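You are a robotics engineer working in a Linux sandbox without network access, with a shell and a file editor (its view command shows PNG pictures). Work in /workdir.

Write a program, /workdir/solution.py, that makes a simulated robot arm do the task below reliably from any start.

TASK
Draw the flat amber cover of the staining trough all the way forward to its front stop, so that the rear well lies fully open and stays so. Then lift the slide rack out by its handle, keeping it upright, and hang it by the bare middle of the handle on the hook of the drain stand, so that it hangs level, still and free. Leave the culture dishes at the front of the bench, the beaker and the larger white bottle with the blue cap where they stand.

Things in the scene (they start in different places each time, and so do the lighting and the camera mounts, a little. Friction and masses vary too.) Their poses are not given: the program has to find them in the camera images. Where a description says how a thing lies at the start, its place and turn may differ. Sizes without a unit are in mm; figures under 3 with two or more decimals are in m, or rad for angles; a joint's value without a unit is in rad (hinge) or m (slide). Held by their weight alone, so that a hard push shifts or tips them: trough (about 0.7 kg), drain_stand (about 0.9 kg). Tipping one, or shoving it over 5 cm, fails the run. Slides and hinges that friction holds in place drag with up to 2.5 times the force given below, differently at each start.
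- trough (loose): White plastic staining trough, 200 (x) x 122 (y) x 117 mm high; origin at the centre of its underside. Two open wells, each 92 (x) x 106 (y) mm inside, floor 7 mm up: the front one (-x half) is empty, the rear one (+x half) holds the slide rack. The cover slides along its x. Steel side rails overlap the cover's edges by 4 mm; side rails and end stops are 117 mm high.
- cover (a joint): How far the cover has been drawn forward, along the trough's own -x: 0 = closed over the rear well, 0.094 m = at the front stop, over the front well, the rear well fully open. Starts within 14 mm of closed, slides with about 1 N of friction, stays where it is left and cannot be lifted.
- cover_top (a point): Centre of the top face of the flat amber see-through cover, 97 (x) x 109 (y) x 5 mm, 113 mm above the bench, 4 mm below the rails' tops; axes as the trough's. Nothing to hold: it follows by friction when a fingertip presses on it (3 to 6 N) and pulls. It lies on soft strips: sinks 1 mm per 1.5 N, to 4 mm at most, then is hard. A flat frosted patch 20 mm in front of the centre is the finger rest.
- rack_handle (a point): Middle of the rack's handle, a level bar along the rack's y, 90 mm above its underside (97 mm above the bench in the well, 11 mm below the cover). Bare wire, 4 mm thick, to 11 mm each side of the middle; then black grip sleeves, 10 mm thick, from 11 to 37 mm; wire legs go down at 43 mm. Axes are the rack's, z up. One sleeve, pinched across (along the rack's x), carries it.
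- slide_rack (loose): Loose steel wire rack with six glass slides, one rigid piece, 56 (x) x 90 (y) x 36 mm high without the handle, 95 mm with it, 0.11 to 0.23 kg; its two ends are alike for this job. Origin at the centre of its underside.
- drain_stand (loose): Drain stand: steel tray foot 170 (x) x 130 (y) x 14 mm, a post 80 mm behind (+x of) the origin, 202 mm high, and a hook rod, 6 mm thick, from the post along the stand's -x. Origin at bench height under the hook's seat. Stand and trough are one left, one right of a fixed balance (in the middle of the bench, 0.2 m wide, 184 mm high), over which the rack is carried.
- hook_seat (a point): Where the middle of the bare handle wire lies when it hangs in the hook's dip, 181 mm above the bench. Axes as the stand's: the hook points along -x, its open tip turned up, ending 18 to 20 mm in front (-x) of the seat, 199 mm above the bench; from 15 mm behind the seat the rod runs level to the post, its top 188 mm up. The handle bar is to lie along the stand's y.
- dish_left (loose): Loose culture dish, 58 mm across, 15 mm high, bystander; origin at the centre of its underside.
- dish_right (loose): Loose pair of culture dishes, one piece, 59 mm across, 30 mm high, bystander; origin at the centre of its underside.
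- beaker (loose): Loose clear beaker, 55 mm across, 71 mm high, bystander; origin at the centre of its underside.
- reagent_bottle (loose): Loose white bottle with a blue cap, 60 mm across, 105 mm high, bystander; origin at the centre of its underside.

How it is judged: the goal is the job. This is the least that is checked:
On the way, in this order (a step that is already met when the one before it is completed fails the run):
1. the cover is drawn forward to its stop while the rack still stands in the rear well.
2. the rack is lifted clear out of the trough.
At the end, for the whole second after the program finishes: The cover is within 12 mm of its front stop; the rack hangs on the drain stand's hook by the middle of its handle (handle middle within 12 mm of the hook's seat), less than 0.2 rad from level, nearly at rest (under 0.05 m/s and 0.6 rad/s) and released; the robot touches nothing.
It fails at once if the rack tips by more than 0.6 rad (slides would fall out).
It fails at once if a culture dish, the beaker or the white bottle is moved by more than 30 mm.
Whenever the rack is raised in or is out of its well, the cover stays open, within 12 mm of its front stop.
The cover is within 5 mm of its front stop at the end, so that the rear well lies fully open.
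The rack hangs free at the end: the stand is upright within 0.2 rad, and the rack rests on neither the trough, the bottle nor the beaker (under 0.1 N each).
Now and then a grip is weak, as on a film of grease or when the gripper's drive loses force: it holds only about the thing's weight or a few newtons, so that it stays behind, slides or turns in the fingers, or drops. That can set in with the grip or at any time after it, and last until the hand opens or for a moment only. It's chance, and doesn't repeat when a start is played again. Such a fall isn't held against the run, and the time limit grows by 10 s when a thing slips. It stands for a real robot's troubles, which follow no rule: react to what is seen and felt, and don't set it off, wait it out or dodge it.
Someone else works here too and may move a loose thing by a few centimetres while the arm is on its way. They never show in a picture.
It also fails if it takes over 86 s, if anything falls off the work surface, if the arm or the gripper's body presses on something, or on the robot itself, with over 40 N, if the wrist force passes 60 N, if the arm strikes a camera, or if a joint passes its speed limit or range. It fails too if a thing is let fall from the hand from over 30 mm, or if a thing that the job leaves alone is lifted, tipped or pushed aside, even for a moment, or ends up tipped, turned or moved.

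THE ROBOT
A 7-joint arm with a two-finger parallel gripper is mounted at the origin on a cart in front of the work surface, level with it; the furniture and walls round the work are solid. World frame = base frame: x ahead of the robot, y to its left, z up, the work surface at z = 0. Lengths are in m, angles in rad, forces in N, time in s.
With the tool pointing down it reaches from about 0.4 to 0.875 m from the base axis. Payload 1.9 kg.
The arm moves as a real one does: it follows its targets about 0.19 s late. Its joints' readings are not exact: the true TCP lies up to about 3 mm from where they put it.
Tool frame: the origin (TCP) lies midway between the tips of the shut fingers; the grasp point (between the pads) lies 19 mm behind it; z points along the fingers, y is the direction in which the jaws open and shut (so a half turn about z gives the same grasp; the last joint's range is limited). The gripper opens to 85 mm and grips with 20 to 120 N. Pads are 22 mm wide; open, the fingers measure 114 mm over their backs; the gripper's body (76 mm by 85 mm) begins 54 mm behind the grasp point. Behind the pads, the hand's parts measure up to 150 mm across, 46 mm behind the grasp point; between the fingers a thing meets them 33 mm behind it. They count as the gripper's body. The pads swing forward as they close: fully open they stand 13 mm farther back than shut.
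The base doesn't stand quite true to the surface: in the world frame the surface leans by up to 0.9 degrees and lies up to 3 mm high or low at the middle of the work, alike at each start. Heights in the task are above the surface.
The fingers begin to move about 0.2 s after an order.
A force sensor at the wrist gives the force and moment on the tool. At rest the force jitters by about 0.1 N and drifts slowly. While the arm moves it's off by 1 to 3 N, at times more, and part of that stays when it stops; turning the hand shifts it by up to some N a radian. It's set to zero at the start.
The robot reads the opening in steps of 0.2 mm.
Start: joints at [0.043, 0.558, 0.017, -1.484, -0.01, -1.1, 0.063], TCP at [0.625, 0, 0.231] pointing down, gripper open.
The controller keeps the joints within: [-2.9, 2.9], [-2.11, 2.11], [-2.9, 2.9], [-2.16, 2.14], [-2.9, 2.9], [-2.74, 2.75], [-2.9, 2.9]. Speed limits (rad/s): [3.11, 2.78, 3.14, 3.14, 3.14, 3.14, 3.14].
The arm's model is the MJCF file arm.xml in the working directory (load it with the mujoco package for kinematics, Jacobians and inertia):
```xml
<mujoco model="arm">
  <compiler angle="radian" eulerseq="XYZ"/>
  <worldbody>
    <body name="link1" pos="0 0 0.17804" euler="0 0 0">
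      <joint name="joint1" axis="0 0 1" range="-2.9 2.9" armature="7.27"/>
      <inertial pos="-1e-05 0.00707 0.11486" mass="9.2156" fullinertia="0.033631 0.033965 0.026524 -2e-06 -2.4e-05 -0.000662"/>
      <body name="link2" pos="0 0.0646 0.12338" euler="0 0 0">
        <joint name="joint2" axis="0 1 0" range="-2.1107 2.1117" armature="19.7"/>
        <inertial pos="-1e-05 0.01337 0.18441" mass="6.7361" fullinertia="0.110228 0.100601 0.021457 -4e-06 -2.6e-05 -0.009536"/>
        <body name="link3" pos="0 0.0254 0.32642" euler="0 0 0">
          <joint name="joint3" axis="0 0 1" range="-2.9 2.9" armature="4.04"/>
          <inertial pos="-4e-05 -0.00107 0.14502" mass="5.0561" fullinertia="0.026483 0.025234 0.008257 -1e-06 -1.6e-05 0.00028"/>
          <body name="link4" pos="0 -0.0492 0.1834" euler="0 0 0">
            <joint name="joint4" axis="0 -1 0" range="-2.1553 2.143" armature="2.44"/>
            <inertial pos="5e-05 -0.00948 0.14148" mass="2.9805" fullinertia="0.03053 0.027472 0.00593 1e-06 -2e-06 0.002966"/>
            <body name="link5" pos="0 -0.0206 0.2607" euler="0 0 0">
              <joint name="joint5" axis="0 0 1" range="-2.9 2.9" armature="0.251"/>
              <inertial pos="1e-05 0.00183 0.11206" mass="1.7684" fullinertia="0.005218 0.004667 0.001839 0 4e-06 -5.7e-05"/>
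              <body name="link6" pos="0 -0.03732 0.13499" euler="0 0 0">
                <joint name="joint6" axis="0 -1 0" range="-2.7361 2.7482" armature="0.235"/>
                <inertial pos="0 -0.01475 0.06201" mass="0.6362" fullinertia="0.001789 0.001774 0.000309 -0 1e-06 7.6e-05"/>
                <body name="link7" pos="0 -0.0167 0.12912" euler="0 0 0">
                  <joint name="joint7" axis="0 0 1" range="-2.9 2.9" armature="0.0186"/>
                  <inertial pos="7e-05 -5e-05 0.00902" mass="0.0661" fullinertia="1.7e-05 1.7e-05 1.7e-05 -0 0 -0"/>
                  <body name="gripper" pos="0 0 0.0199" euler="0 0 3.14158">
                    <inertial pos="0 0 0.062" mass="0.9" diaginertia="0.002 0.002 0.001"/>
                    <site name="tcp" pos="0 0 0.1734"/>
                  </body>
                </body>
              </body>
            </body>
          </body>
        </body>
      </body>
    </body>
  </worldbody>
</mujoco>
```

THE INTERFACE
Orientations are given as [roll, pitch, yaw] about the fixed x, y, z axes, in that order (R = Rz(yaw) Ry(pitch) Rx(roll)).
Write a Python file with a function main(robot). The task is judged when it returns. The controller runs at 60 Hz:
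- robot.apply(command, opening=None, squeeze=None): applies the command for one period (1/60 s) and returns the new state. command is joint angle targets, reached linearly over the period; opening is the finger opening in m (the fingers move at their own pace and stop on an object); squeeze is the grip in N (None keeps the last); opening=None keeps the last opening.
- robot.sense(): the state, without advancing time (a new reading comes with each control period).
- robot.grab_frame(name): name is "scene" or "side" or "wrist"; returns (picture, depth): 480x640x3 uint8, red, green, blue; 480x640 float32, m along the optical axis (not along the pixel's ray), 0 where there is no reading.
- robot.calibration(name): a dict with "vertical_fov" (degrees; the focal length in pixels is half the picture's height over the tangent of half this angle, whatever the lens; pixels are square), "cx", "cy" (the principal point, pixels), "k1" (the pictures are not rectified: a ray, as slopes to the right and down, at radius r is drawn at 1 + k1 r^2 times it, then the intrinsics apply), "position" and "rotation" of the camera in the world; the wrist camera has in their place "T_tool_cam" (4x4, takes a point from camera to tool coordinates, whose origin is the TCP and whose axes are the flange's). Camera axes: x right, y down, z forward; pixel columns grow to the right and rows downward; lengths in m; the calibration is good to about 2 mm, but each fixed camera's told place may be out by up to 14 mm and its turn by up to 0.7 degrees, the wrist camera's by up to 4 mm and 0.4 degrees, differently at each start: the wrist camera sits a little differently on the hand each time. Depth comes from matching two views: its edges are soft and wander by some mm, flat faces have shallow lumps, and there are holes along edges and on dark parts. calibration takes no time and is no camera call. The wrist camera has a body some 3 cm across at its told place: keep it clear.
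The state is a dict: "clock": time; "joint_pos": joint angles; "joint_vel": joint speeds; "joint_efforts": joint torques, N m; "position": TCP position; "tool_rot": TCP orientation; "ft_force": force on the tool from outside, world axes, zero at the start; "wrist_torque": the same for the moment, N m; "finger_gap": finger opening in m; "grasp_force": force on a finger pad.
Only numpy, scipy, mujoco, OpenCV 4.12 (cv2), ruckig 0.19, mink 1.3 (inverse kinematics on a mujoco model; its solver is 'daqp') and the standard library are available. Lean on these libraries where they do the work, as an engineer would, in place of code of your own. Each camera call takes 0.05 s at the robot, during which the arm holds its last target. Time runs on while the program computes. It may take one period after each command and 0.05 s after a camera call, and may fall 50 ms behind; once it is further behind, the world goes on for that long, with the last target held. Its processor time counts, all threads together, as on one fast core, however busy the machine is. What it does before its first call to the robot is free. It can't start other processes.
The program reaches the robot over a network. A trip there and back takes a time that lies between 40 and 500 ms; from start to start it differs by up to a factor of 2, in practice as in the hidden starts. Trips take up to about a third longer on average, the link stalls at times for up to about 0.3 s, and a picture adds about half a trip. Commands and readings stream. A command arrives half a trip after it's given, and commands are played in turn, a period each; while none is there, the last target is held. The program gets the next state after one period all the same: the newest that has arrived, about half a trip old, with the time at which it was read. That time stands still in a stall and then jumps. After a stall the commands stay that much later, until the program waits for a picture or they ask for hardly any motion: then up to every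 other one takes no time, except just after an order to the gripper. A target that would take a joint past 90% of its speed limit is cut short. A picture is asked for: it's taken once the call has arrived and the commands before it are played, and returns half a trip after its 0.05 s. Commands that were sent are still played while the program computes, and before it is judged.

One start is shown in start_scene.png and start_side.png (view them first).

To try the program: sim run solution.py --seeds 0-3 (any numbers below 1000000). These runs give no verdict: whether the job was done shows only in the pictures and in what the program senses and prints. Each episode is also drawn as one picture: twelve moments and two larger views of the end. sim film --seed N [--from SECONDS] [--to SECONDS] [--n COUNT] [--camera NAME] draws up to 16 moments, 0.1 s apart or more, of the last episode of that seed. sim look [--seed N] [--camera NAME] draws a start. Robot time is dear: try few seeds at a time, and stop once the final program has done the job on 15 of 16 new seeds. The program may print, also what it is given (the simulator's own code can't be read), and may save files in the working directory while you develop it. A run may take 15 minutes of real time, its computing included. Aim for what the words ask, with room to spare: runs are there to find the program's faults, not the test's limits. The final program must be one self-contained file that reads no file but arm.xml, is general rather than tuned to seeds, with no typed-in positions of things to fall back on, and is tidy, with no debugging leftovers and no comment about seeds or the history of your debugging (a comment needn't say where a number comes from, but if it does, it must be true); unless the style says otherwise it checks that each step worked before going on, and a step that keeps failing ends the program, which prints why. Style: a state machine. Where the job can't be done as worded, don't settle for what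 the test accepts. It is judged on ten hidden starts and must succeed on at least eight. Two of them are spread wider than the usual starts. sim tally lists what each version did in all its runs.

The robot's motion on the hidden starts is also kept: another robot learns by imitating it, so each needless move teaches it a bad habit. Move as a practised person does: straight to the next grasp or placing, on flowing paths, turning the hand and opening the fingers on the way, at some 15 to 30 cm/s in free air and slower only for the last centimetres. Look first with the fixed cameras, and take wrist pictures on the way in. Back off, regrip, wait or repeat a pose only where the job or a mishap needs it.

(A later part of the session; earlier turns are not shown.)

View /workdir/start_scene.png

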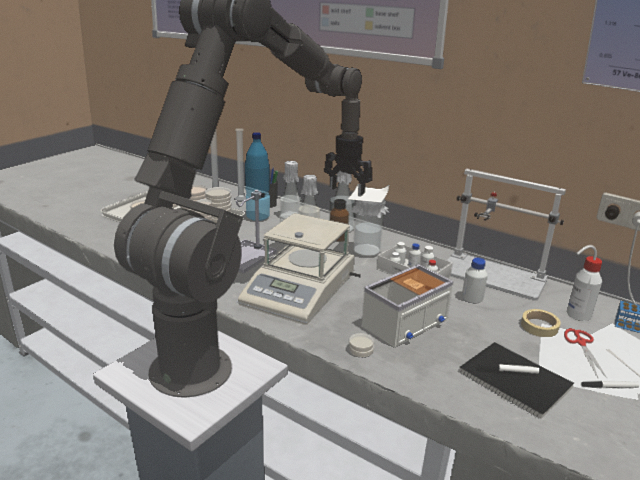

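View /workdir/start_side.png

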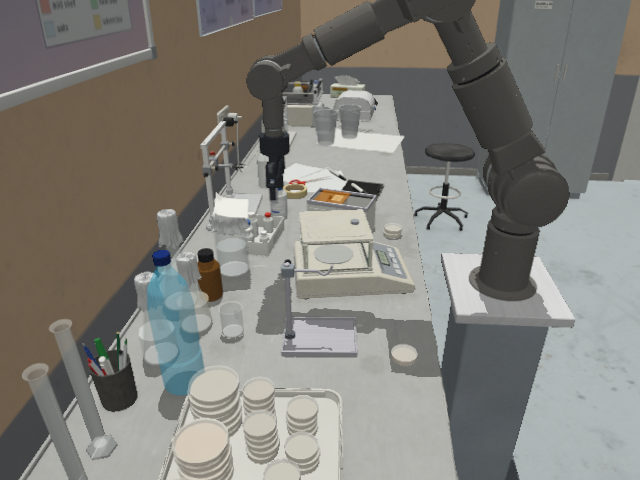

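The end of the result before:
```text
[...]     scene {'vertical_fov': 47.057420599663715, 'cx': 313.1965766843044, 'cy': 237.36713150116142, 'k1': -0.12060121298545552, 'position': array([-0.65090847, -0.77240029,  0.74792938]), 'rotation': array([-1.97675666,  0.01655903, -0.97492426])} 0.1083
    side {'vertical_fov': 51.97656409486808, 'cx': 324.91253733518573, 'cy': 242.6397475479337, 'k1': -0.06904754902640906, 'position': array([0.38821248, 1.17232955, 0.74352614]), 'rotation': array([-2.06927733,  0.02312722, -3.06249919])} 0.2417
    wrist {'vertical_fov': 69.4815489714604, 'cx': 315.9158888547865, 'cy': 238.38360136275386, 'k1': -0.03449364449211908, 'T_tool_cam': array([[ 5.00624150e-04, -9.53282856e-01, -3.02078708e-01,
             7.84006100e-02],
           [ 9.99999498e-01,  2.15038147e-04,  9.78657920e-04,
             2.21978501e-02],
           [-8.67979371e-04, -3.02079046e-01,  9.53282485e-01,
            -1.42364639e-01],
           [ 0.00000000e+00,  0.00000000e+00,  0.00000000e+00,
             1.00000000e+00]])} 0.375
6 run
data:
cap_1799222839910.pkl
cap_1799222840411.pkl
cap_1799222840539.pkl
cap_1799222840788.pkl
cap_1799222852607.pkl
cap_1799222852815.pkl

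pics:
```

```bash
cd /workdir; cat > dev/common.py <<'E'
import numpy as np, pickle, glob, cv2
from scipy.spatial.transform import Rotation as Rot
def rays(c):
    f=240/np.tan(np.radians(c['vertical_fov'])/2)
    u,v=np.meshgrid(np.arange(640),np.arange(480))
    xd=(u-c['cx'])/f; yd=(v-c['cy'])/f
    x,y=xd.copy(),yd.copy()
    for _ in range(10):
        k=1+c['k1']*(x*x+y*y); x=xd/k; y=yd/k
    return np.dstack([x,y,np.ones_like(x)])
def pose(c,s=None):
    T=np.eye(4)
    if 'position' in c:
        T[:3,:3]=Rot.from_euler('xyz',c['rotation']).as_matrix(); T[:3,3]=c['position']; return T
    T[:3,:3]=Rot.from_euler('xyz',s['tool_rot']).as_matrix(); T[:3,3]=s['position']
    return T@c['T_tool_cam']
def cloud(fr,c,s=None):
    T=pose(c,s); P=rays(c)*fr[1][...,None]
    return P@T[:3,:3].T+T[:3,3], fr[1]>0
def top(P,col,x0=.25,x1=1.0,y0=-.6,y1=.6,res=.002,zmax=.26):
    m=(P[:,0]>x0)&(P[:,0]<x1)&(P[:,1]>y0)&(P[:,1]<y1)&(P[:,2]<zmax)&(P[:,2]>-.03)
    P=P[m];col=col[m];o=np.argsort(P[:,2]);P=P[o];col=col[o]
    H,W=int((x1-x0)/res)+1,int((y1-y0)/res)+1
    im=np.zeros((H,W,3),np.uint8);h=np.zeros((H,W,3),np.uint8)
    r=((x1-P[:,0])/res).astype(int);cc=((y1-P[:,1])/res).astype(int)
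    im[r,cc]=col[:,::-1]
    h[r,cc]=cv2.applyColorMap(np.clip((P[:,2]+.01)/zmax*255,0,255).astype(np.uint8)[:,None],cv2.COLORMAP_TURBO)[:,0]
    return im,h
E
cat > dev/v1.py <<'E'
from common import *
fs=sorted(glob.glob('data/cap_*'))
rows=[];rows2=[]
for f in fs:
    d=pickle.load(open(f,'rb'))
    rows.append(np.hstack([d[n][0][...,::-1] for n in('scene','side','wrist')]))
    r=[]
    for n in('scene','side','wrist'):
        P,m=cloud(d[n],d['c'+n],d['s']); r.append(top(P[m],d[n][0][m],res=.0025)[1])
    rows2.append(np.hstack(r))
cv2.imwrite('pics/a.png',np.vstack(rows[:3]));cv2.imwrite('pics/b.png',np.vstack(rows[3:]));cv2.imwrite('pics/c.png',np.vstack(rows2))
E
PYTHONPATH=dev python dev/v1.py
```

View /workdir/pics/a.png

View /workdir/pics/b.png

View /workdir/pics/c.png

```text
Traceback (most recent call last):
  File "/workdir/dev/v1.py", line 1, in <module>
    from common import *
  File "/workdir/dev/common.py", line 1, in <module>
    import numpy as np, pickle, glob, cv2
ModuleNotFoundError: No module named 'cv2'
```

```text
The path /workdir/pics/a.png does not exist. Please provide a valid path.
```

```text
The path /workdir/pics/b.png does not exist. Please provide a valid path.
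```

```text
The path /workdir/pics/c.png does not exist. Please provide a valid path.
```

```bash
cd /workdir; python dev/v1.py
```

View /workdir/pics/a.png

View /workdir/pics/b.png

View /workdir/pics/c.png

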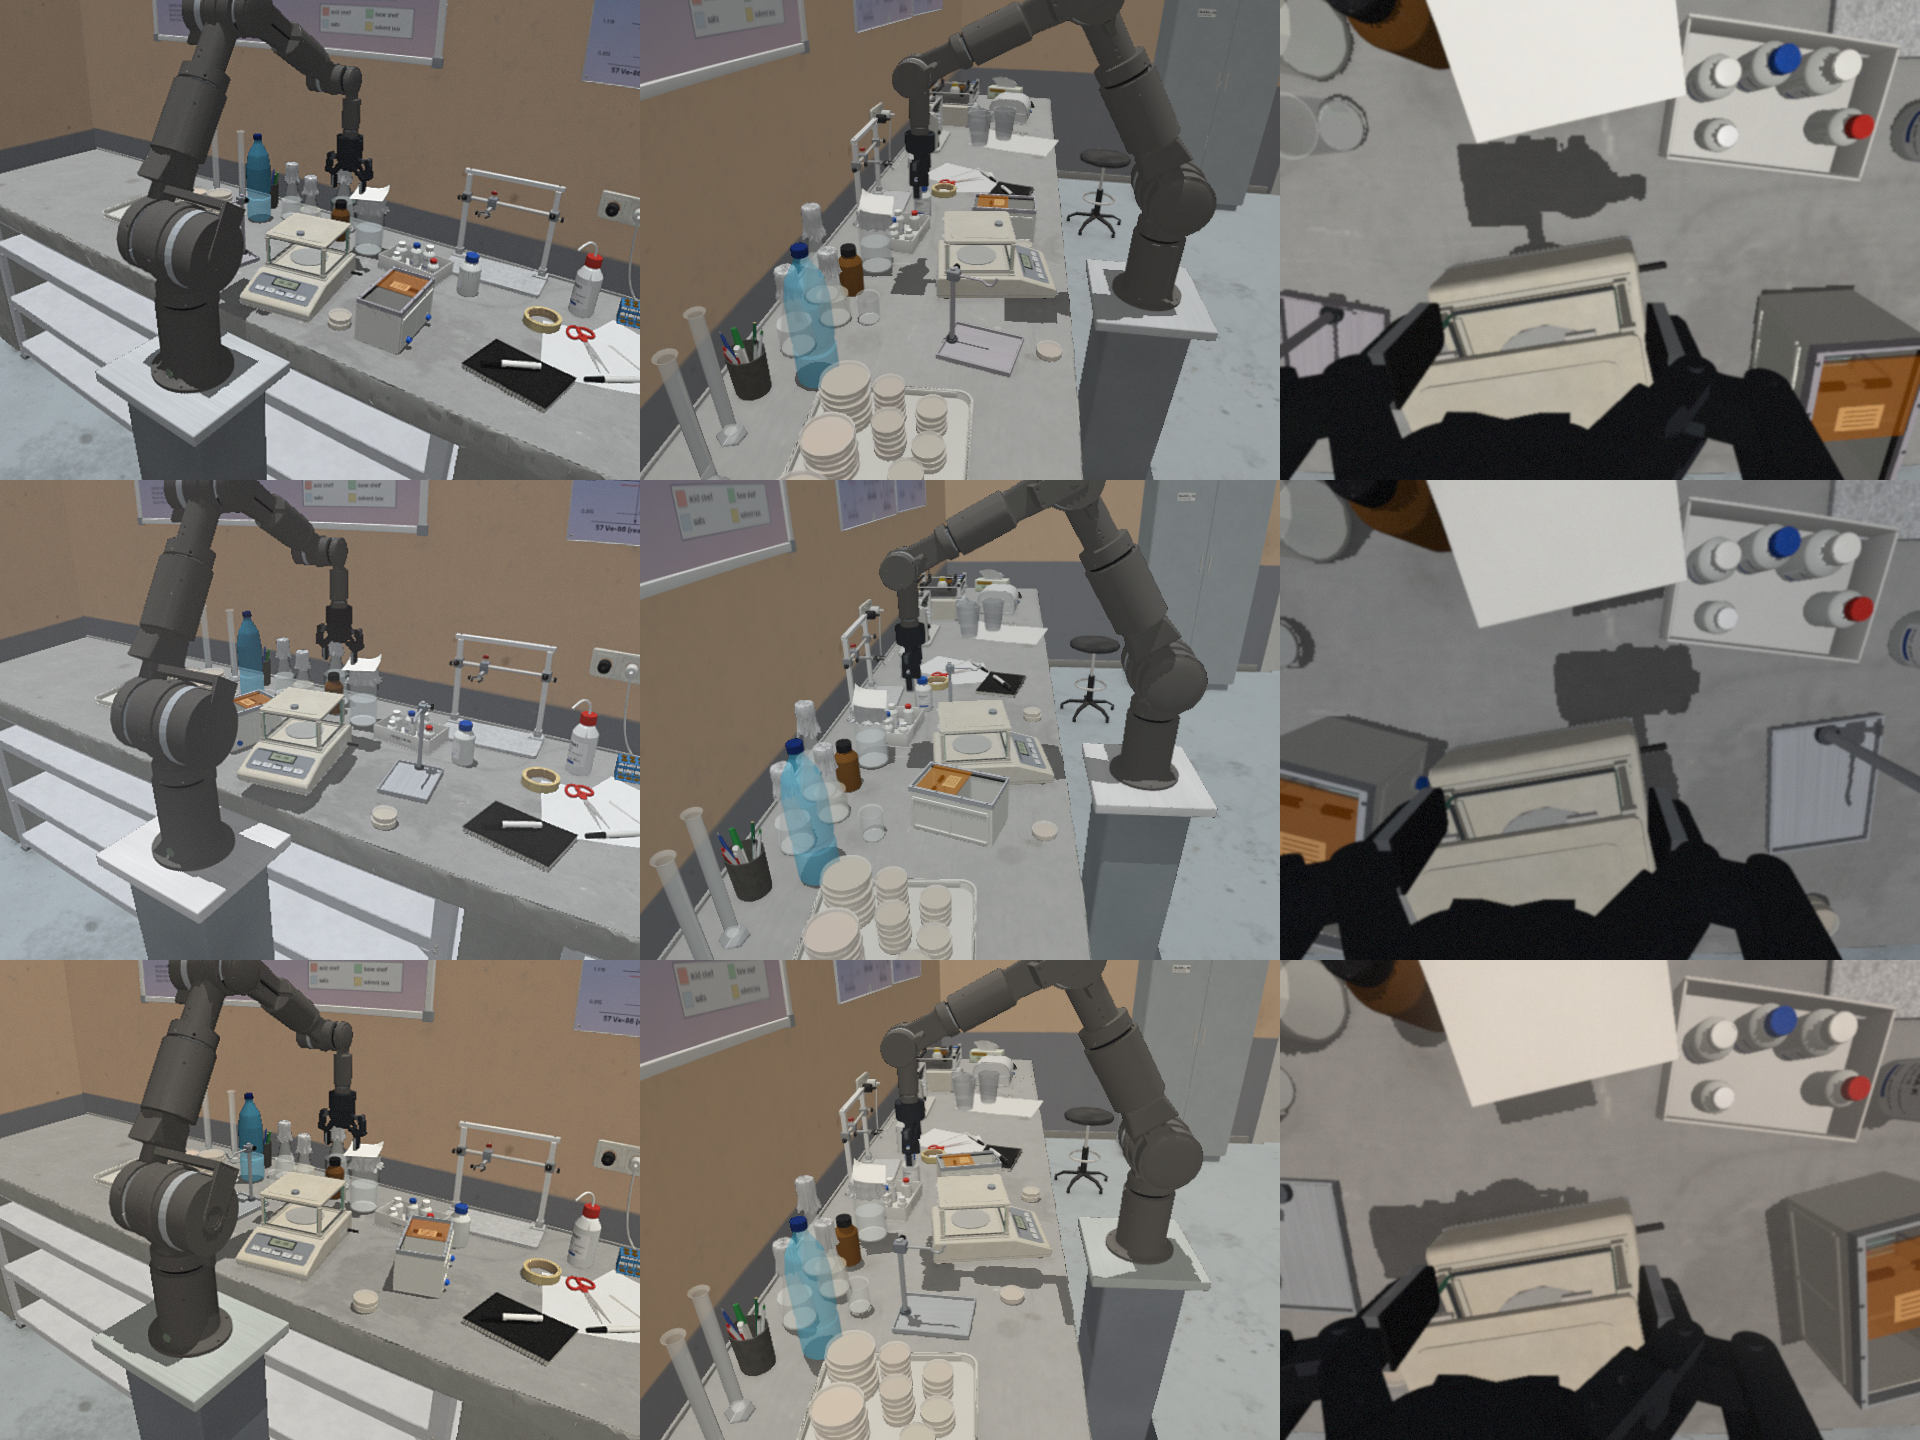

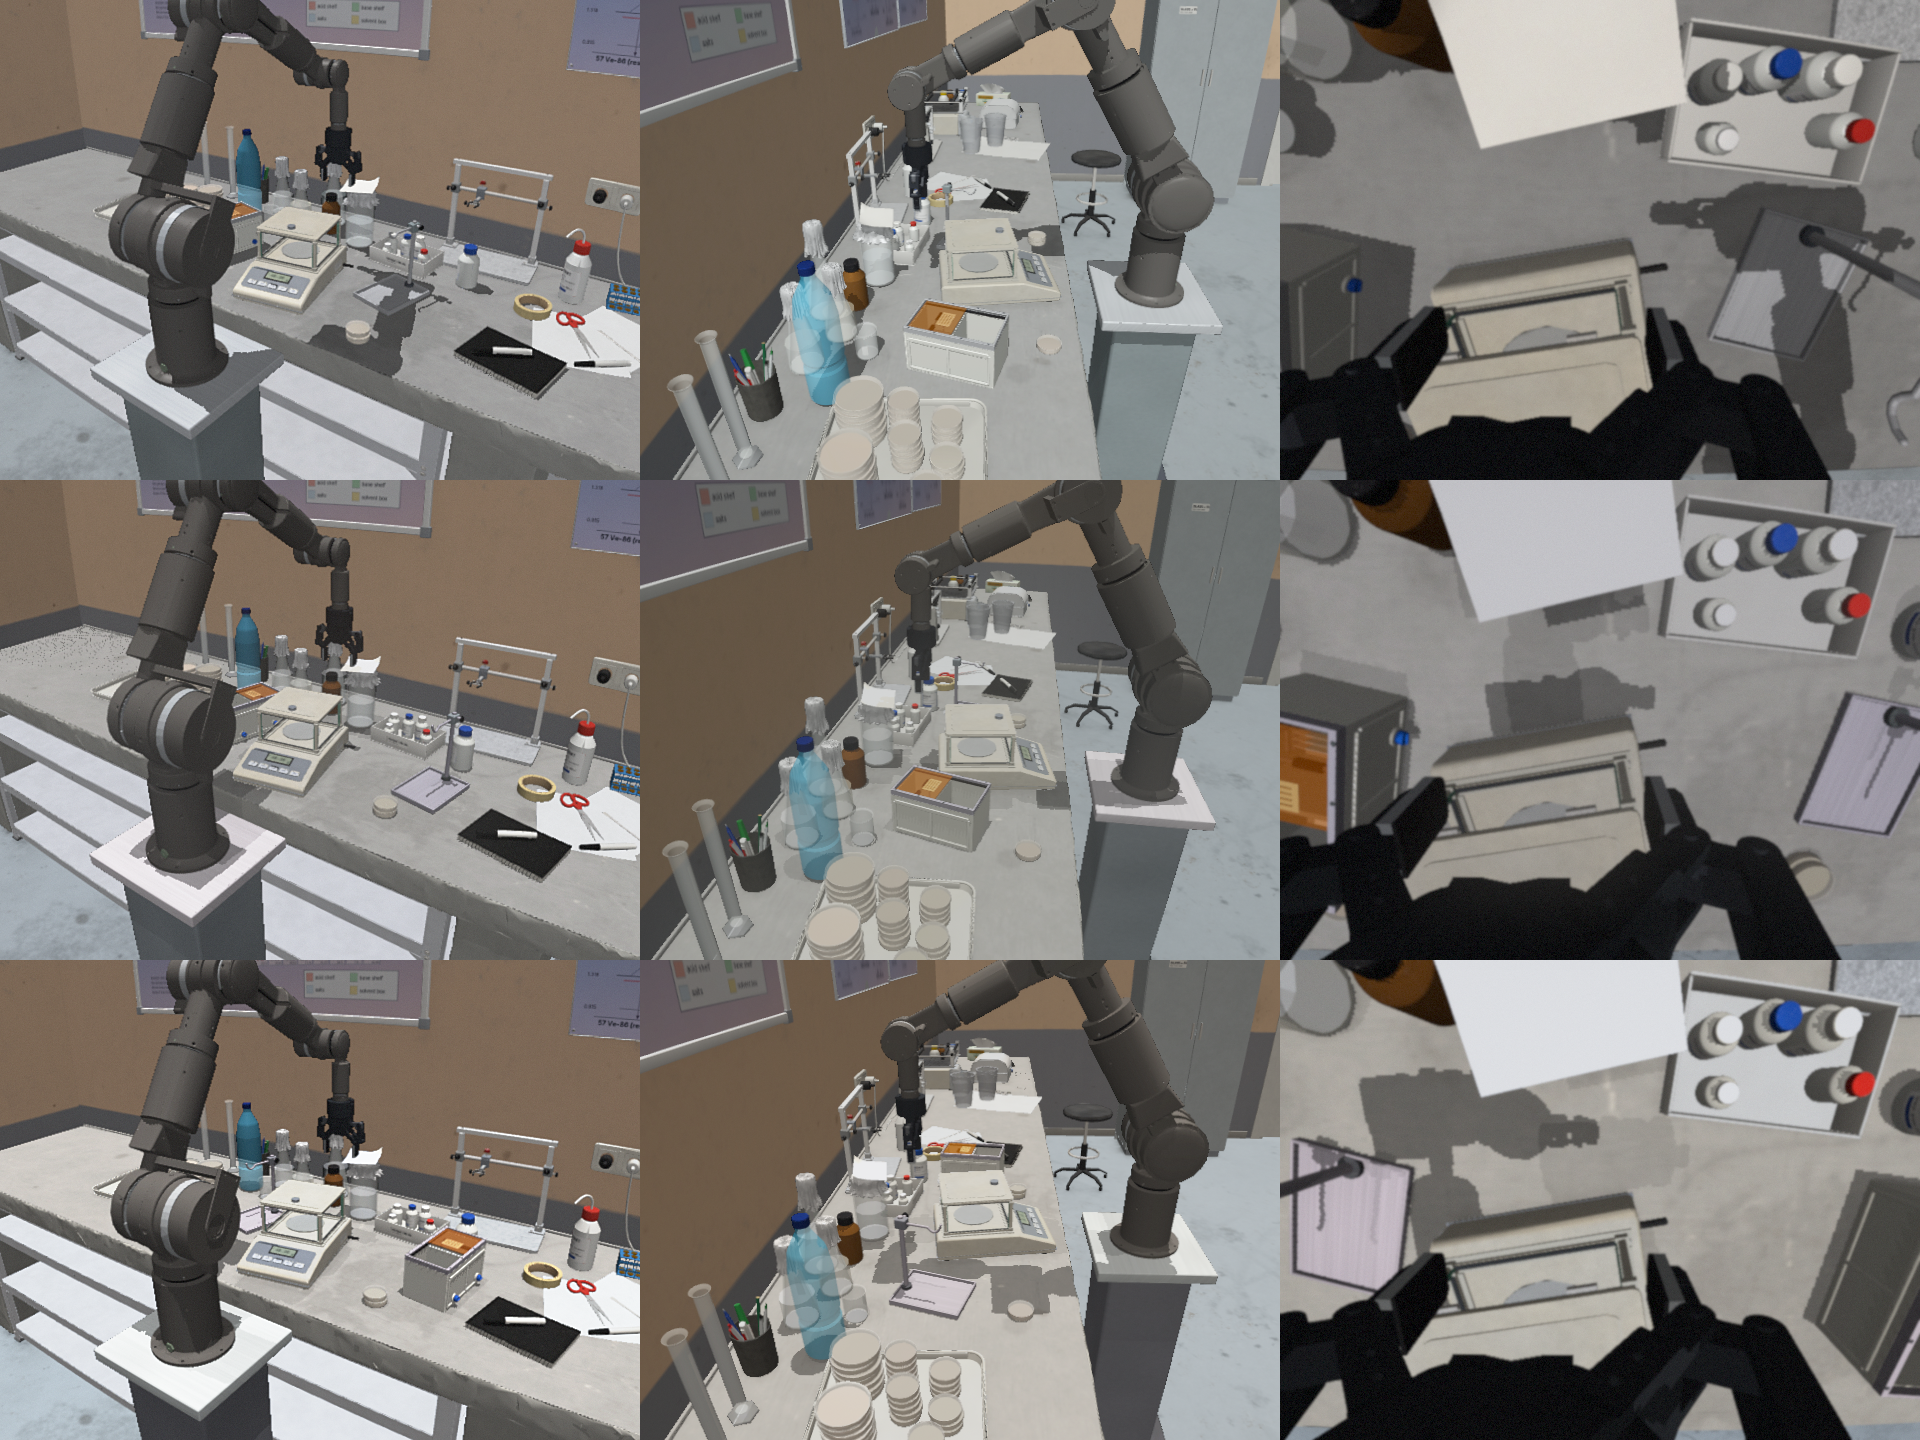

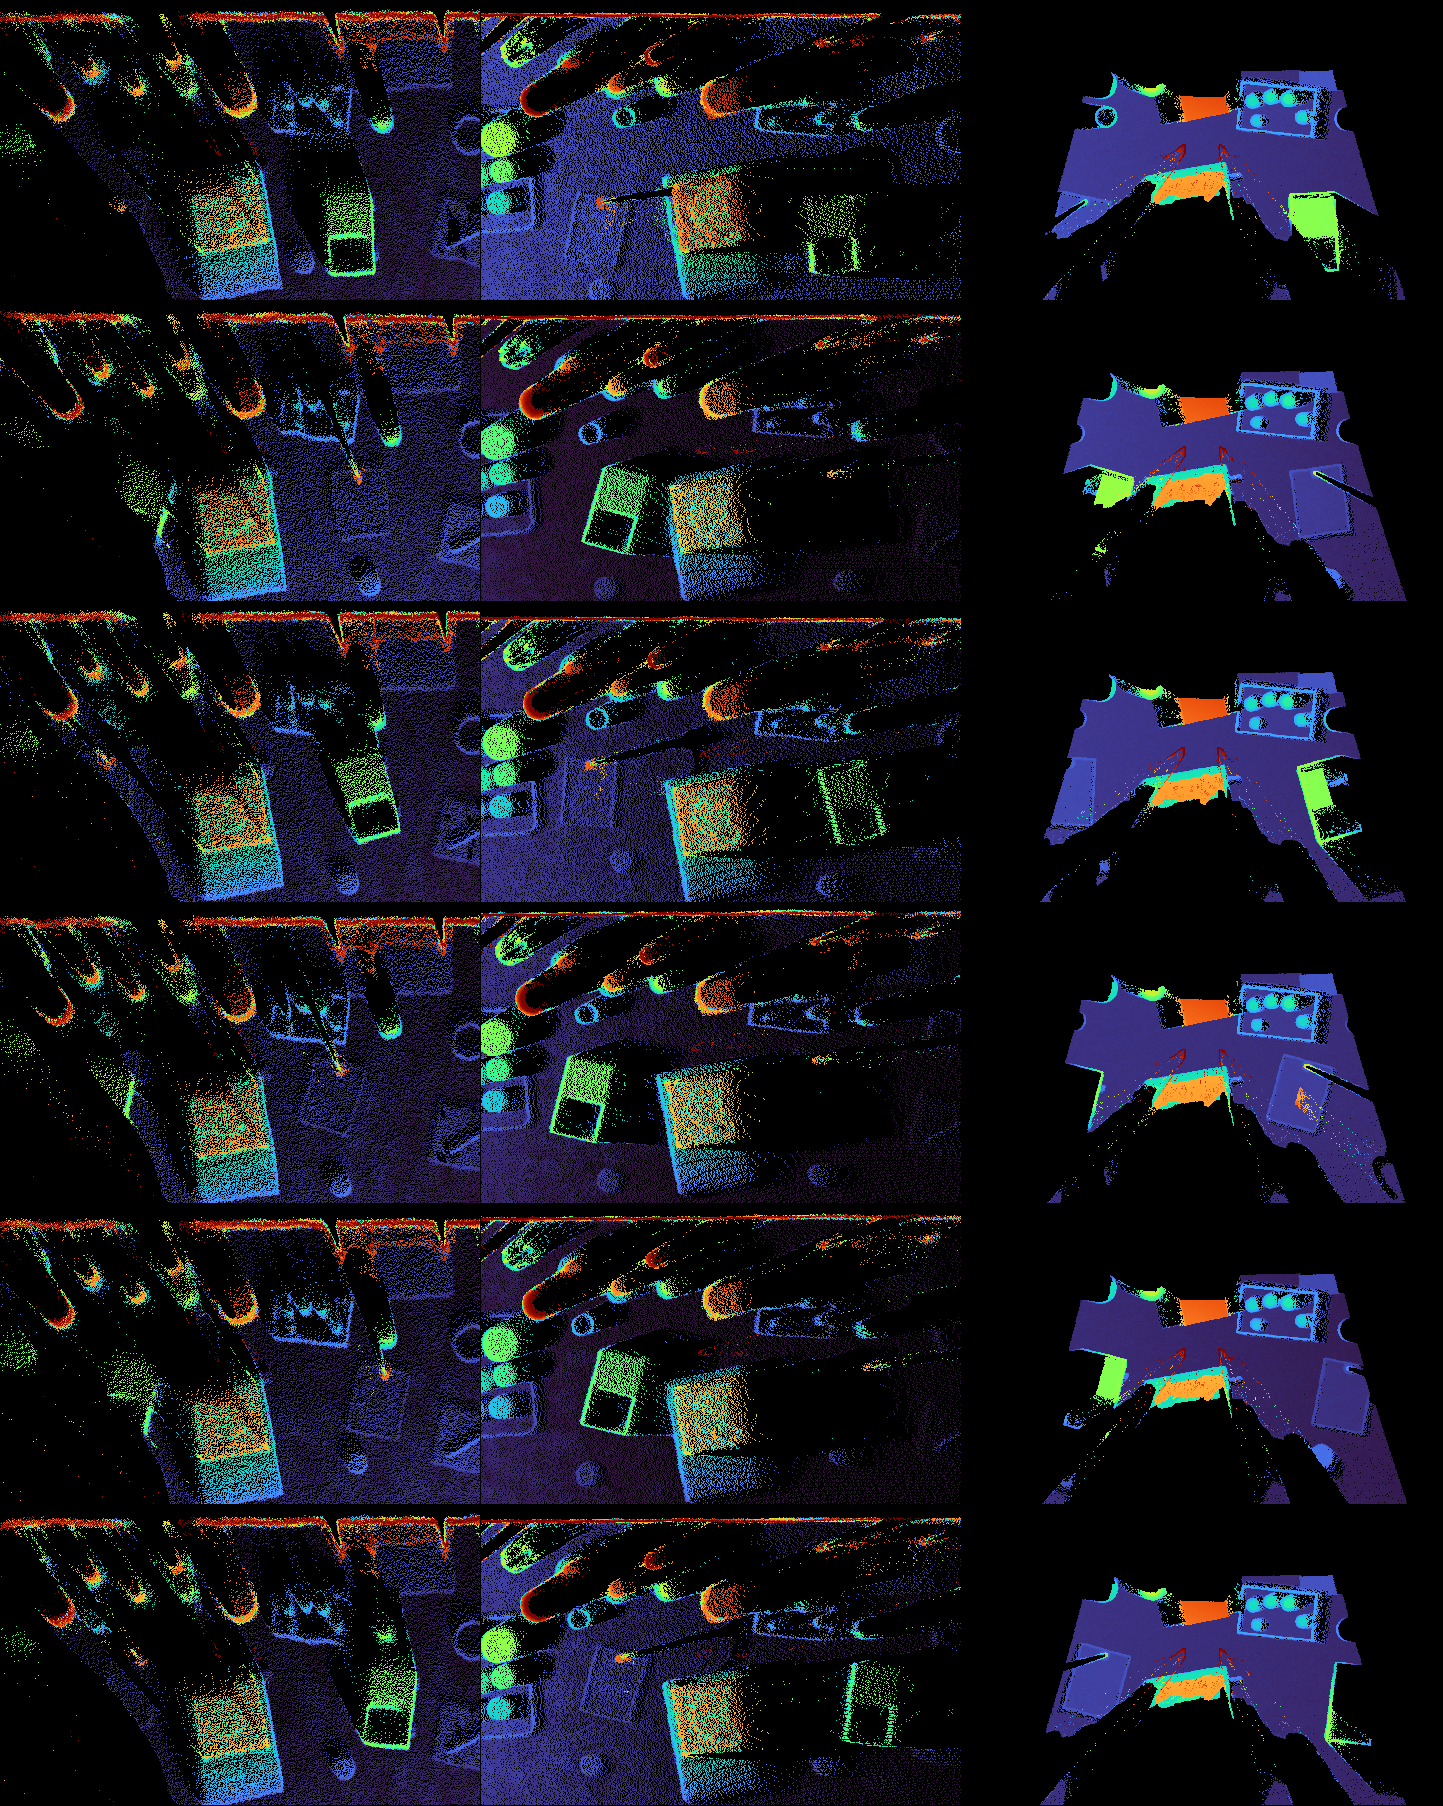

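```bash
cd /workdir; cat > dev/v2.py <<'E'
from common import *
fs=sorted(glob.glob('data/cap_*'))
def level(P):
    m=(P[:,0]>.3)&(P[:,0]<.9)&(abs(P[:,1])<.55)&(abs(P[:,2])<.045)
    Q=P[m][::5];A=np.c_[Q[:,:2]-[.55,0],np.ones(len(Q))];c=np.array([0,0,np.median(Q[:,2])])
    for t in(.015,.008,.005,.004):
        k=abs(Q[:,2]-A@c)<t;c=np.linalg.lstsq(A[k],Q[k,2],rcond=None)[0]
    print(c.round(4),np.std((Q[:,2]-A@c)[k]).round(4),k.mean().round(2))
    P=P.copy();P[:,2]-=np.c_[P[:,:2]-[.55,0],np.ones(len(P))]@c;return P
rows=[];ims=[]
for f in fs:
    d=pickle.load(open(f,'rb'));r=[]
    for n,(y0,y1) in(('side',(.08,.52)),('scene',(-.52,-.08))):
        P,m=cloud(d[n],d['c'+n]);P=level(P[m]);col=d[n][0][m]
        for zm in(.26,.035):
            im,h=top(P,col,.28,.8,y0,y1,.002,zm); r.append(cv2.dilate(h,np.ones((2,2),np.uint8)))
        r.append(cv2.dilate(top(P,col,.28,.8,y0,y1,.002)[0],np.ones((2,2),np.uint8)))
    P,m=cloud(d['wrist'],d['cwrist'],d['s']);level(P[m])
    rows.append(np.hstack(r))
cv2.imwrite('pics/c.png',np.vstack(rows))
E
python dev/v2.py
```

View /workdir/pics/c.png

```text
[ 0.0038 -0.0041  0.0117] 0.0019 0.69
[ 0.007   0.0014 -0.0037] 0.0019 0.53
[0.0022 0.0078 0.0012] 0.0012 0.78
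[-0.0084  0.0117 -0.0163] 0.0018 0.62
[0.0021 0.0155 0.0087] 0.002 0.56
[0.0022 0.0096 0.0007] 0.0013 0.75
[-0.0027  0.0045 -0.0014] 0.0019 0.64
[0.0058 0.0141 0.0024] 0.0019 0.61
[0.0014 0.0061 0.0006] 0.0012 0.74
[ 0.0108  0.0142 -0.0089] 0.0018 0.63
[0.0087 0.0193 0.0046] 0.002 0.57
[ 0.0036  0.0011 -0.0005] 0.0012 0.75
[-0.0047  0.013  -0.013 ] 0.0018 0.61
[-0.0024  0.0024 -0.0013] 0.002 0.49
[ 0.0019  0.0048 -0.0038] 0.0014 0.74
[ 0.0028  0.0134 -0.0029] 0.0019 0.65
[ 0.004   0.0017 -0.0032] 0.0019 0.49
[ 0.0017  0.0049 -0.0008] 0.0014 0.73
```

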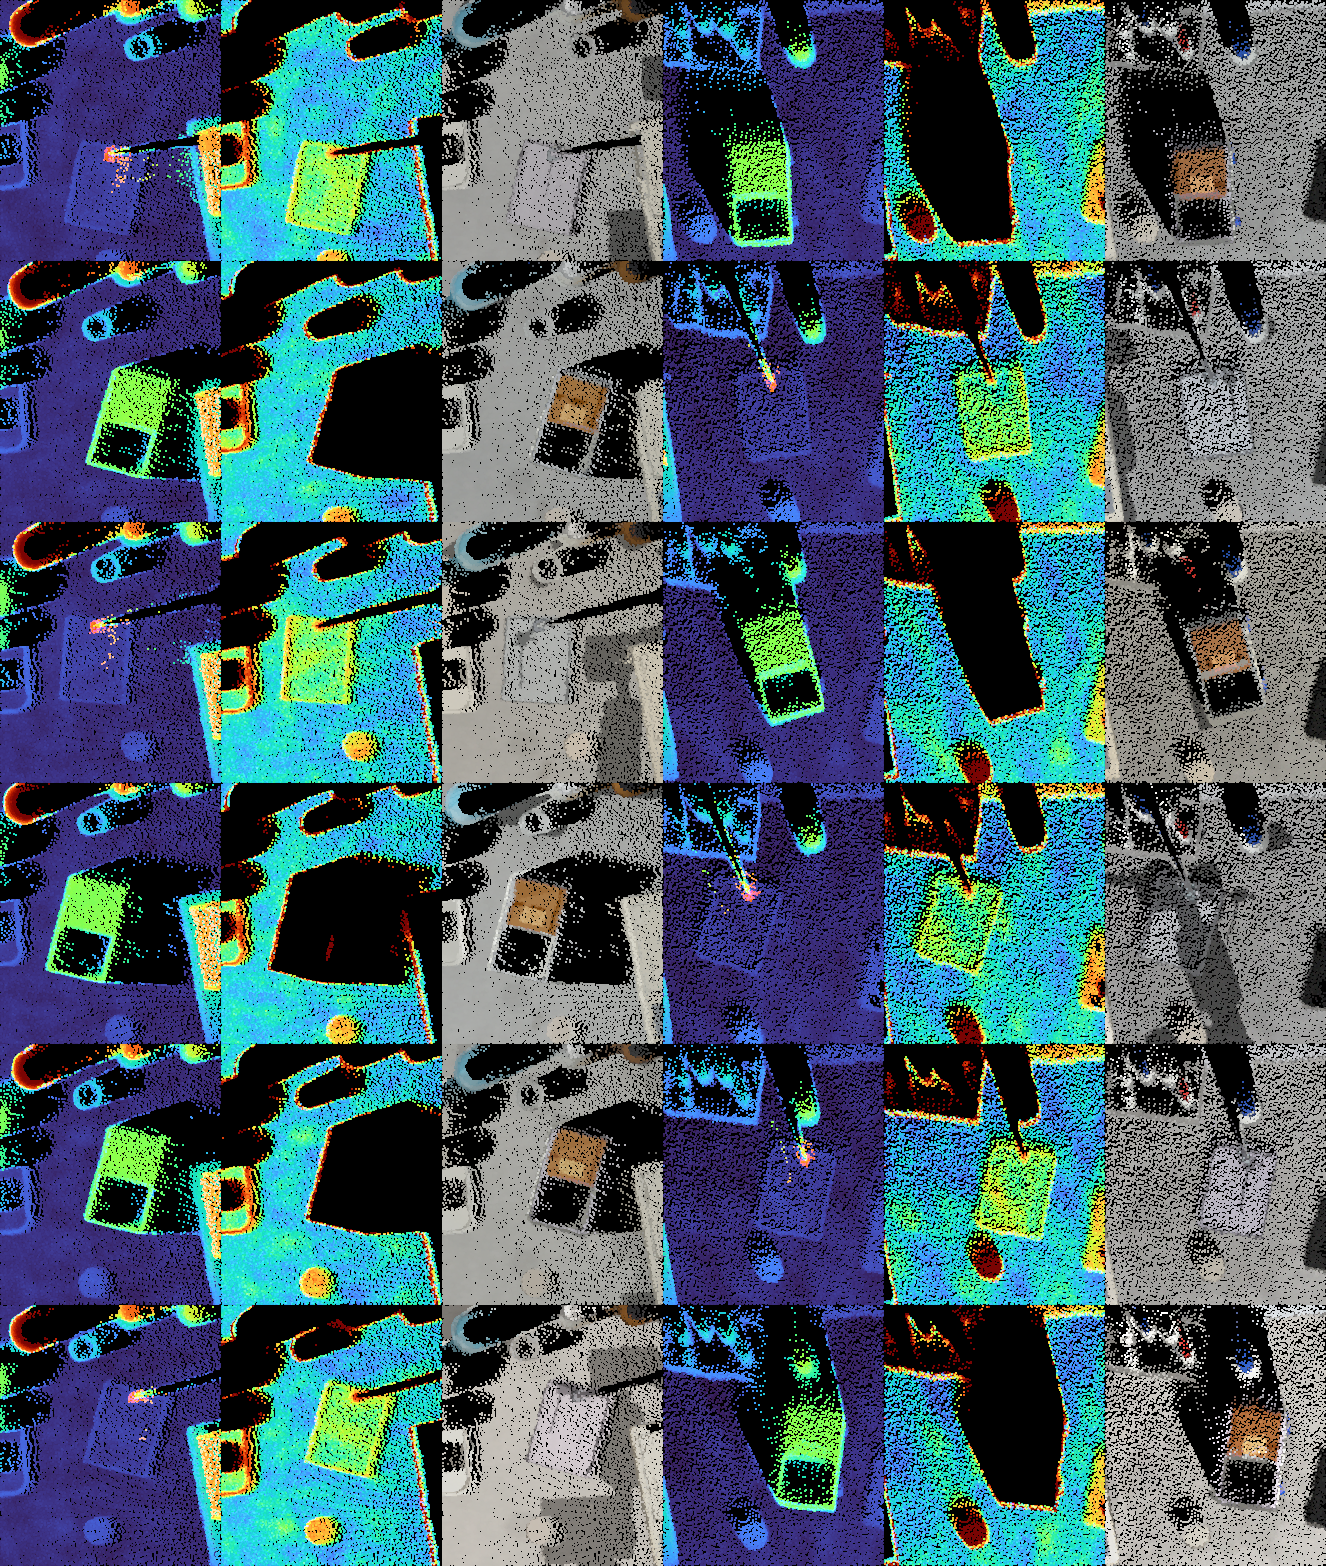

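```bash
cd /workdir; cat > dev/base.py <<'E'
import cv2, mink, mujoco, numpy as np, ruckig
from scipy.spatial.transform import Rotation
cv2.setNumThreads(1)
DT=1/60
def rot2(a): return np.array([[np.cos(a),-np.sin(a)],[np.sin(a),np.cos(a)]])
def down(yaw): return Rotation.from_euler('xyz',[np.pi,0,yaw]).as_matrix()
def rays(c):
    f=240/np.tan(np.radians(c['vertical_fov'])/2)
    u,v=np.meshgrid(np.arange(640),np.arange(480))
    xd=(u-c['cx'])/f; yd=(v-c['cy'])/f
    k=1
    for _ in range(5): k=1+c['k1']*(xd*xd+yd*yd)/k**2
    return np.dstack([xd/k,yd/k,np.ones_like(xd)]).astype(np.float32)
def level(P):
    m=(P[:,0]>.3)&(P[:,0]<.9)&(abs(P[:,1])<.55)&(abs(P[:,2])<.045)
    Q=P[m][::8];A=np.c_[Q[:,:2],np.ones(len(Q))];c=np.array([0,0,np.median(Q[:,2])])
    for t in(.015,.008,.005,.004):
        k=abs(Q[:,2]-A@c)<t;c=np.linalg.lstsq(A[k],Q[k,2],rcond=None)[0]
    return c
def amber(rgb):
    h=cv2.cvtColor(rgb,cv2.COLOR_RGB2HSV)
    return cv2.inRange(h,(6,110,45),(22,255,255))>0
RES=.005;LO=np.array([.2,-.65]);N=(140,260)
def raster(P):
    i=((P[:,:2]-LO)/RES).astype(int);k=(i>=0).all(1)&(i<N).all(1)
    g=np.zeros(N,np.float32);g[i[k,0],i[k,1]]=1;return g
def search(maps,tmpl):
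    a=np.arange(-28,29)*RES;G=np.dstack(np.meshgrid(a,a,indexing='ij'));best=(-1e9,)
    for yaw in np.arange(-1.0,1.01,.05):
        L=G@rot2(yaw)
        s=sum(cv2.matchTemplate(m,t.astype(np.float32),cv2.TM_CCORR) for m,t in zip(maps,tmpl(L[...,0],L[...,1])))
        i=np.unravel_index(s.argmax(),s.shape)
        if s[i]>best[0]:best=(s[i],LO+(np.array(i)+28.5)*RES,yaw)
    return best
def box(x,y,a,b):return (abs(x)<a)&(abs(y)<b)
def coarse(frames):
    Ps=[];As=[]
    for (rgb,d),c,side in frames:
        R=Rotation.from_euler('xyz',c['rotation']).as_matrix()
        m=d>0;P=(rays(c)[m]*d[m,None])@R.T+c['position'];pl=level(P);P[:,2]-=P[:,:2]@pl[:2]+pl[2]
        k=P[:,1]*side>0;Ps.append(P[k]);As.append(amber(rgb)[m][k])
    P=np.vstack(Ps);A=np.concatenate(As);z=P[:,2]
    top=(z>.1)&(z<.128)
    def tt(x,y):
        o=box(x,y,.103,.064);cov=box(x-.042,y,.048,.052)
        return (o&~box(x+.048,y,.04,.047))*1.-box(x+.048,y,.035,.04)-(box(x,y,.118,.079)&~o), cov*2.-(box(x,y,.118,.079)&~cov)*1.
    t=search([raster(P[top]),raster(P[top&A])],tt)
    def st(x,y):
        o=box(x-.01,y,.085,.065)
        return o*1.-(box(x-.01,y,.105,.085)&~o), (np.hypot(x-.08,y)<.015)*8.-(box(x,y,.1,.08)&(abs(y)>.03))*2.
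    s=search([raster(P[(z>.006)&(z<.02)])-raster(P[abs(z)<.004]),raster(P[(z>.13)&(z<.21)])],st)
    return t,s
class Arm:
    def __init__(s,robot):
        s.robot=robot;s.model=mujoco.MjModel.from_xml_path('arm.xml');s.cfg=mink.Configuration(s.model)
        s.task=mink.FrameTask('tcp','site',position_cost=10.,orientation_cost=1.)
        s.post=mink.PostureTask(s.model,cost=[0,0,.02,0,0,0,0]);s.post.set_target(np.zeros(7))
        s.lim=[mink.ConfigurationLimit(s.model,min_distance_from_limits=.02)]
        s.s=robot.sense();s.cfg.update(s.s['joint_pos']);s.pose=np.r_[s.s['position'],s.s['tool_rot'][2]];s.post.set_target(s.s['joint_pos'])
    def step(s,pose,**k):
        s.pose=np.array(pose)
        s.task.set_target(mink.SE3.from_rotation_and_translation(mink.SO3.from_matrix(down(pose[3])),s.pose[:3]))
        for _ in range(2): s.cfg.integrate_inplace(mink.solve_ik(s.cfg,[s.task,s.post],DT,'daqp',damping=1e-3,limits=s.lim),DT)
        s.s=s.robot.apply(s.cfg.q.copy(),**k)
    def move(s,goal,v=.25,**k):
        a=s.pose.copy();d=np.array(goal)-a;L=max(np.linalg.norm(d[:3]),abs(d[3])*v/1.8,1e-6)
        i=ruckig.InputParameter(1);i.target_position=[L];i.max_velocity=[v];i.max_acceleration=[.7];i.max_jerk=[5]
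        tr=ruckig.Trajectory(1);ruckig.Ruckig(1).calculate(i,tr)
        for t in np.arange(DT,tr.duration+DT,DT): s.step(a+d*tr.at_time(min(t,tr.duration))[0][0]/L,**k)
    def hold(s,T,**k):
        for _ in range(int(T*60)):s.step(s.pose,**k)
E
cat > dev/t1.py <<'E'
from base import *
import glob,pickle,time
for f in sorted(glob.glob('data/cap_*')):
    d=pickle.load(open(f,'rb'));t=time.time()
    print(coarse([(d['scene'],d['cscene'],-1),(d['side'],d['cside'],1)]),time.time()-t)
E
python dev/t1.py
cat > dev/rec.py <<'E'

import pickle as _pk, time as _tm
class _Rec:
    def __init__(s,r): s.r=r;s.log=[];s.frames=[];s.cal={}
    def apply(s,q,opening=None,squeeze=None):
        st=s.r.apply(q,opening,squeeze);s.log.append((np.array(q),opening,squeeze,st));return st
    def sense(s): return s.r.sense()
    def calibration(s,n): s.cal[n]=s.r.calibration(n);return s.cal[n]
    def grab_frame(s,n):
        a=s.r.sense();f=s.r.grab_frame(n);s.frames.append((n,f,a,s.r.sense(),len(s.log)));return f
_main=main
def main(robot):
    r=_Rec(robot)
    try:_main(r)
    finally:
        name='data/run_%d.pkl'%int(_tm.time()*1000%1e9);print(name)
        _pk.dump(dict(log=r.log,frames=r.frames,cal=r.cal),open(name,'wb'))
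E
cat > dev/e1.py <<'E'
def main(robot):
    A=Arm(robot);robot.calibration('wrist')
    t,s=coarse([(robot.grab_frame(n),robot.calibration(n),k) for n,k in(('scene',-1),('side',1))]);print(t,s)
    sg=-np.sign(t[1][1]); 
    yaw=t[2]+sg*np.pi/2
    p=t[1]+rot2(t[2])@[.02,0]
    A.move([*p,.235,yaw],opening=0.,squeeze=40);A.hold(.5);robot.grab_frame('wrist')
    A.move([*p,.17,yaw]);A.hold(.5);robot.grab_frame('wrist')
    for z in np.arange(.17,.10,-.0003):
        A.step([*p,z,yaw])
        if z>.135:f0=A.s['ft_force'][2]
        elif A.s['ft_force'][2]-f0>1.5:break
    zc=A.s['position'][2]+.001;print('contact',zc,z,f0)
    A.move([*p,zc-.003,yaw]);A.hold(.6);print(A.s['ft_force'],A.s['position'])
    p2=p+rot2(t[2])@[-.097,0]
    A.move([*p2,zc-.003,yaw],v=.06);A.hold(.6);print(A.s['ft_force'],A.s['position'])
    A.move([*p2,.15,yaw])
    p=t[1]+rot2(t[2])@[.048,-sg*.025]
    A.move([*p,.16,yaw],opening=.035);A.hold(.5);robot.grab_frame('wrist')
    A.move([*p,.29,yaw],opening=.01)
    yaw=s[2]+sg*np.pi/2
    p=s[1]+rot2(s[2])@[-.06,-sg*.025]
    A.move([*p,.29,yaw]);A.hold(.5);robot.grab_frame('wrist')
    A.move([*p,.225,yaw]);A.hold(.5);robot.grab_frame('wrist')
E
cat dev/base.py dev/e1.py dev/rec.py > dev/x.py
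```

```text
((np.float32(1228.0), array([ 0.4075, -0.2725]), np.float64(0.05000000000000093)), (np.float32(930.99994), array([0.4125, 0.3075]), np.float64(-0.1999999999999993))) 0.45421576499938965
((np.float32(1315.0), array([0.4725, 0.2625]), np.float64(-0.24999999999999933)), (np.float32(672.0), array([ 0.4825, -0.3025]), np.float64(0.10000000000000098))) 0.34244561195373535
((np.float32(1205.0), array([ 0.5075, -0.3225]), np.float64(0.30000000000000115)), (np.float32(734.9999), array([0.5125, 0.3275]), np.float64(-0.049999999999999156))) 0.3352029323577881
((np.float32(1371.0), array([0.5125, 0.3425]), np.float64(-0.24999999999999933)), (np.float32(536.0), array([ 0.4175, -0.5075]), np.float64(-0.3499999999999994))) 0.29375314712524414
((np.float32(1308.0), array([0.5325, 0.2675]), np.float64(-0.24999999999999933)), (np.float32(754.0), array([ 0.5025, -0.3425]), np.float64(-0.1999999999999993))) 0.3467857837677002
((np.float32(1165.0), array([ 0.4975, -0.3725]), np.float64(-0.0999999999999992)), (np.float32(852.0), array([0.5425, 0.2625]), np.float64(-0.2999999999999994))) 0.31953954696655273
```

```bash
cd /workdir; sed -i 's/(np.hypot(x-.08,y)<.015)\*8./(np.hypot(x-.08,y)<.015)*25./' dev/base.py; python dev/t1.py; cat dev/base.py dev/e1.py dev/rec.py > dev/x.py; sim run dev/x.py --seeds 1-2
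```

```text
((np.float32(1228.0), array([ 0.4075, -0.2725]), np.float64(0.05000000000000093)), (np.float32(1407.0), array([0.4125, 0.3075]), np.float64(-0.1999999999999993))) 0.3913552761077881
((np.float32(1315.0), array([0.4725, 0.2625]), np.float64(-0.24999999999999933)), (np.float32(1063.0), array([ 0.4825, -0.3025]), np.float64(0.10000000000000098))) 0.3663771152496338
((np.float32(1205.0), array([ 0.5075, -0.3225]), np.float64(0.30000000000000115)), (np.float32(1176.9998), array([0.5125, 0.3275]), np.float64(-0.049999999999999156))) 0.3612806797027588
((np.float32(1371.0), array([0.5125, 0.3425]), np.float64(-0.24999999999999933)), (np.float32(861.0), array([ 0.5075, -0.2225]), np.float64(-0.39999999999999947))) 0.34334564208984375
((np.float32(1308.0), array([0.5325, 0.2675]), np.float64(-0.24999999999999933)), (np.float32(1145.0), array([ 0.5025, -0.3425]), np.float64(-0.1999999999999993))) 0.3325233459472656
((np.float32(1165.0), array([ 0.4975, -0.3725]), np.float64(-0.0999999999999992)), (np.float32(1260.0), array([0.5425, 0.2625]), np.float64(-0.2999999999999994))) 0.33222413063049316
seed 1: ran (21.02 s, 0.24 s of it while the program computed)
  peaks (forces smoothed over 0.04 s; joint_speed as a share of its limit): {'wrist_N': 32.43, 'joint_speed': 0.56}
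  printed:
    (np.float32(1205.0), array([ 0.5075, -0.3225]), np.float64(0.30000000000000115)) (np.float32(1125.9999), array([0.5175, 0.3225]), np.float64(-0.049999999999999156))
    contact 0.10933620030433727 0.10430000000000117 0.3223339941240204
    [-0.17242785  4.80667994  8.46276855] [ 0.52689965 -0.31614213  0.10516605]
    [ 5.97923964  4.17915818 21.4955684 ] [ 0.43587867 -0.34594124  0.10443854]
    data/run_223050886.pkl
seed 2: ran (20.44 s, 0.39 s of it while the program computed)
  peaks (forces smoothed over 0.04 s; joint_speed as a share of its limit): {'wrist_N': 23.89, 'joint_speed': 0.53}
  printed:
    (np.float32(1344.0), array([0.5125, 0.3425]), np.float64(-0.24999999999999933)) (np.float32(861.0), array([ 0.5075, -0.2225]), np.float64(-0.39999999999999947))
    contact 0.11434224519169318 0.10940000000000108 -0.06675837422205158
    [-1.33643192 -1.08192243  5.88630553] [0.53165079 0.33790149 0.11028478]
    [ 3.03731758  2.84640135 21.10165792] [0.44233957 0.3602059  0.1095722 ]
    data/run_223050109.pkl
seed 1 drawn, picture: /workdir/pics/film_8_1.png
seed 2 drawn, picture: /workdir/pics/film_8_2.png
2 run
```

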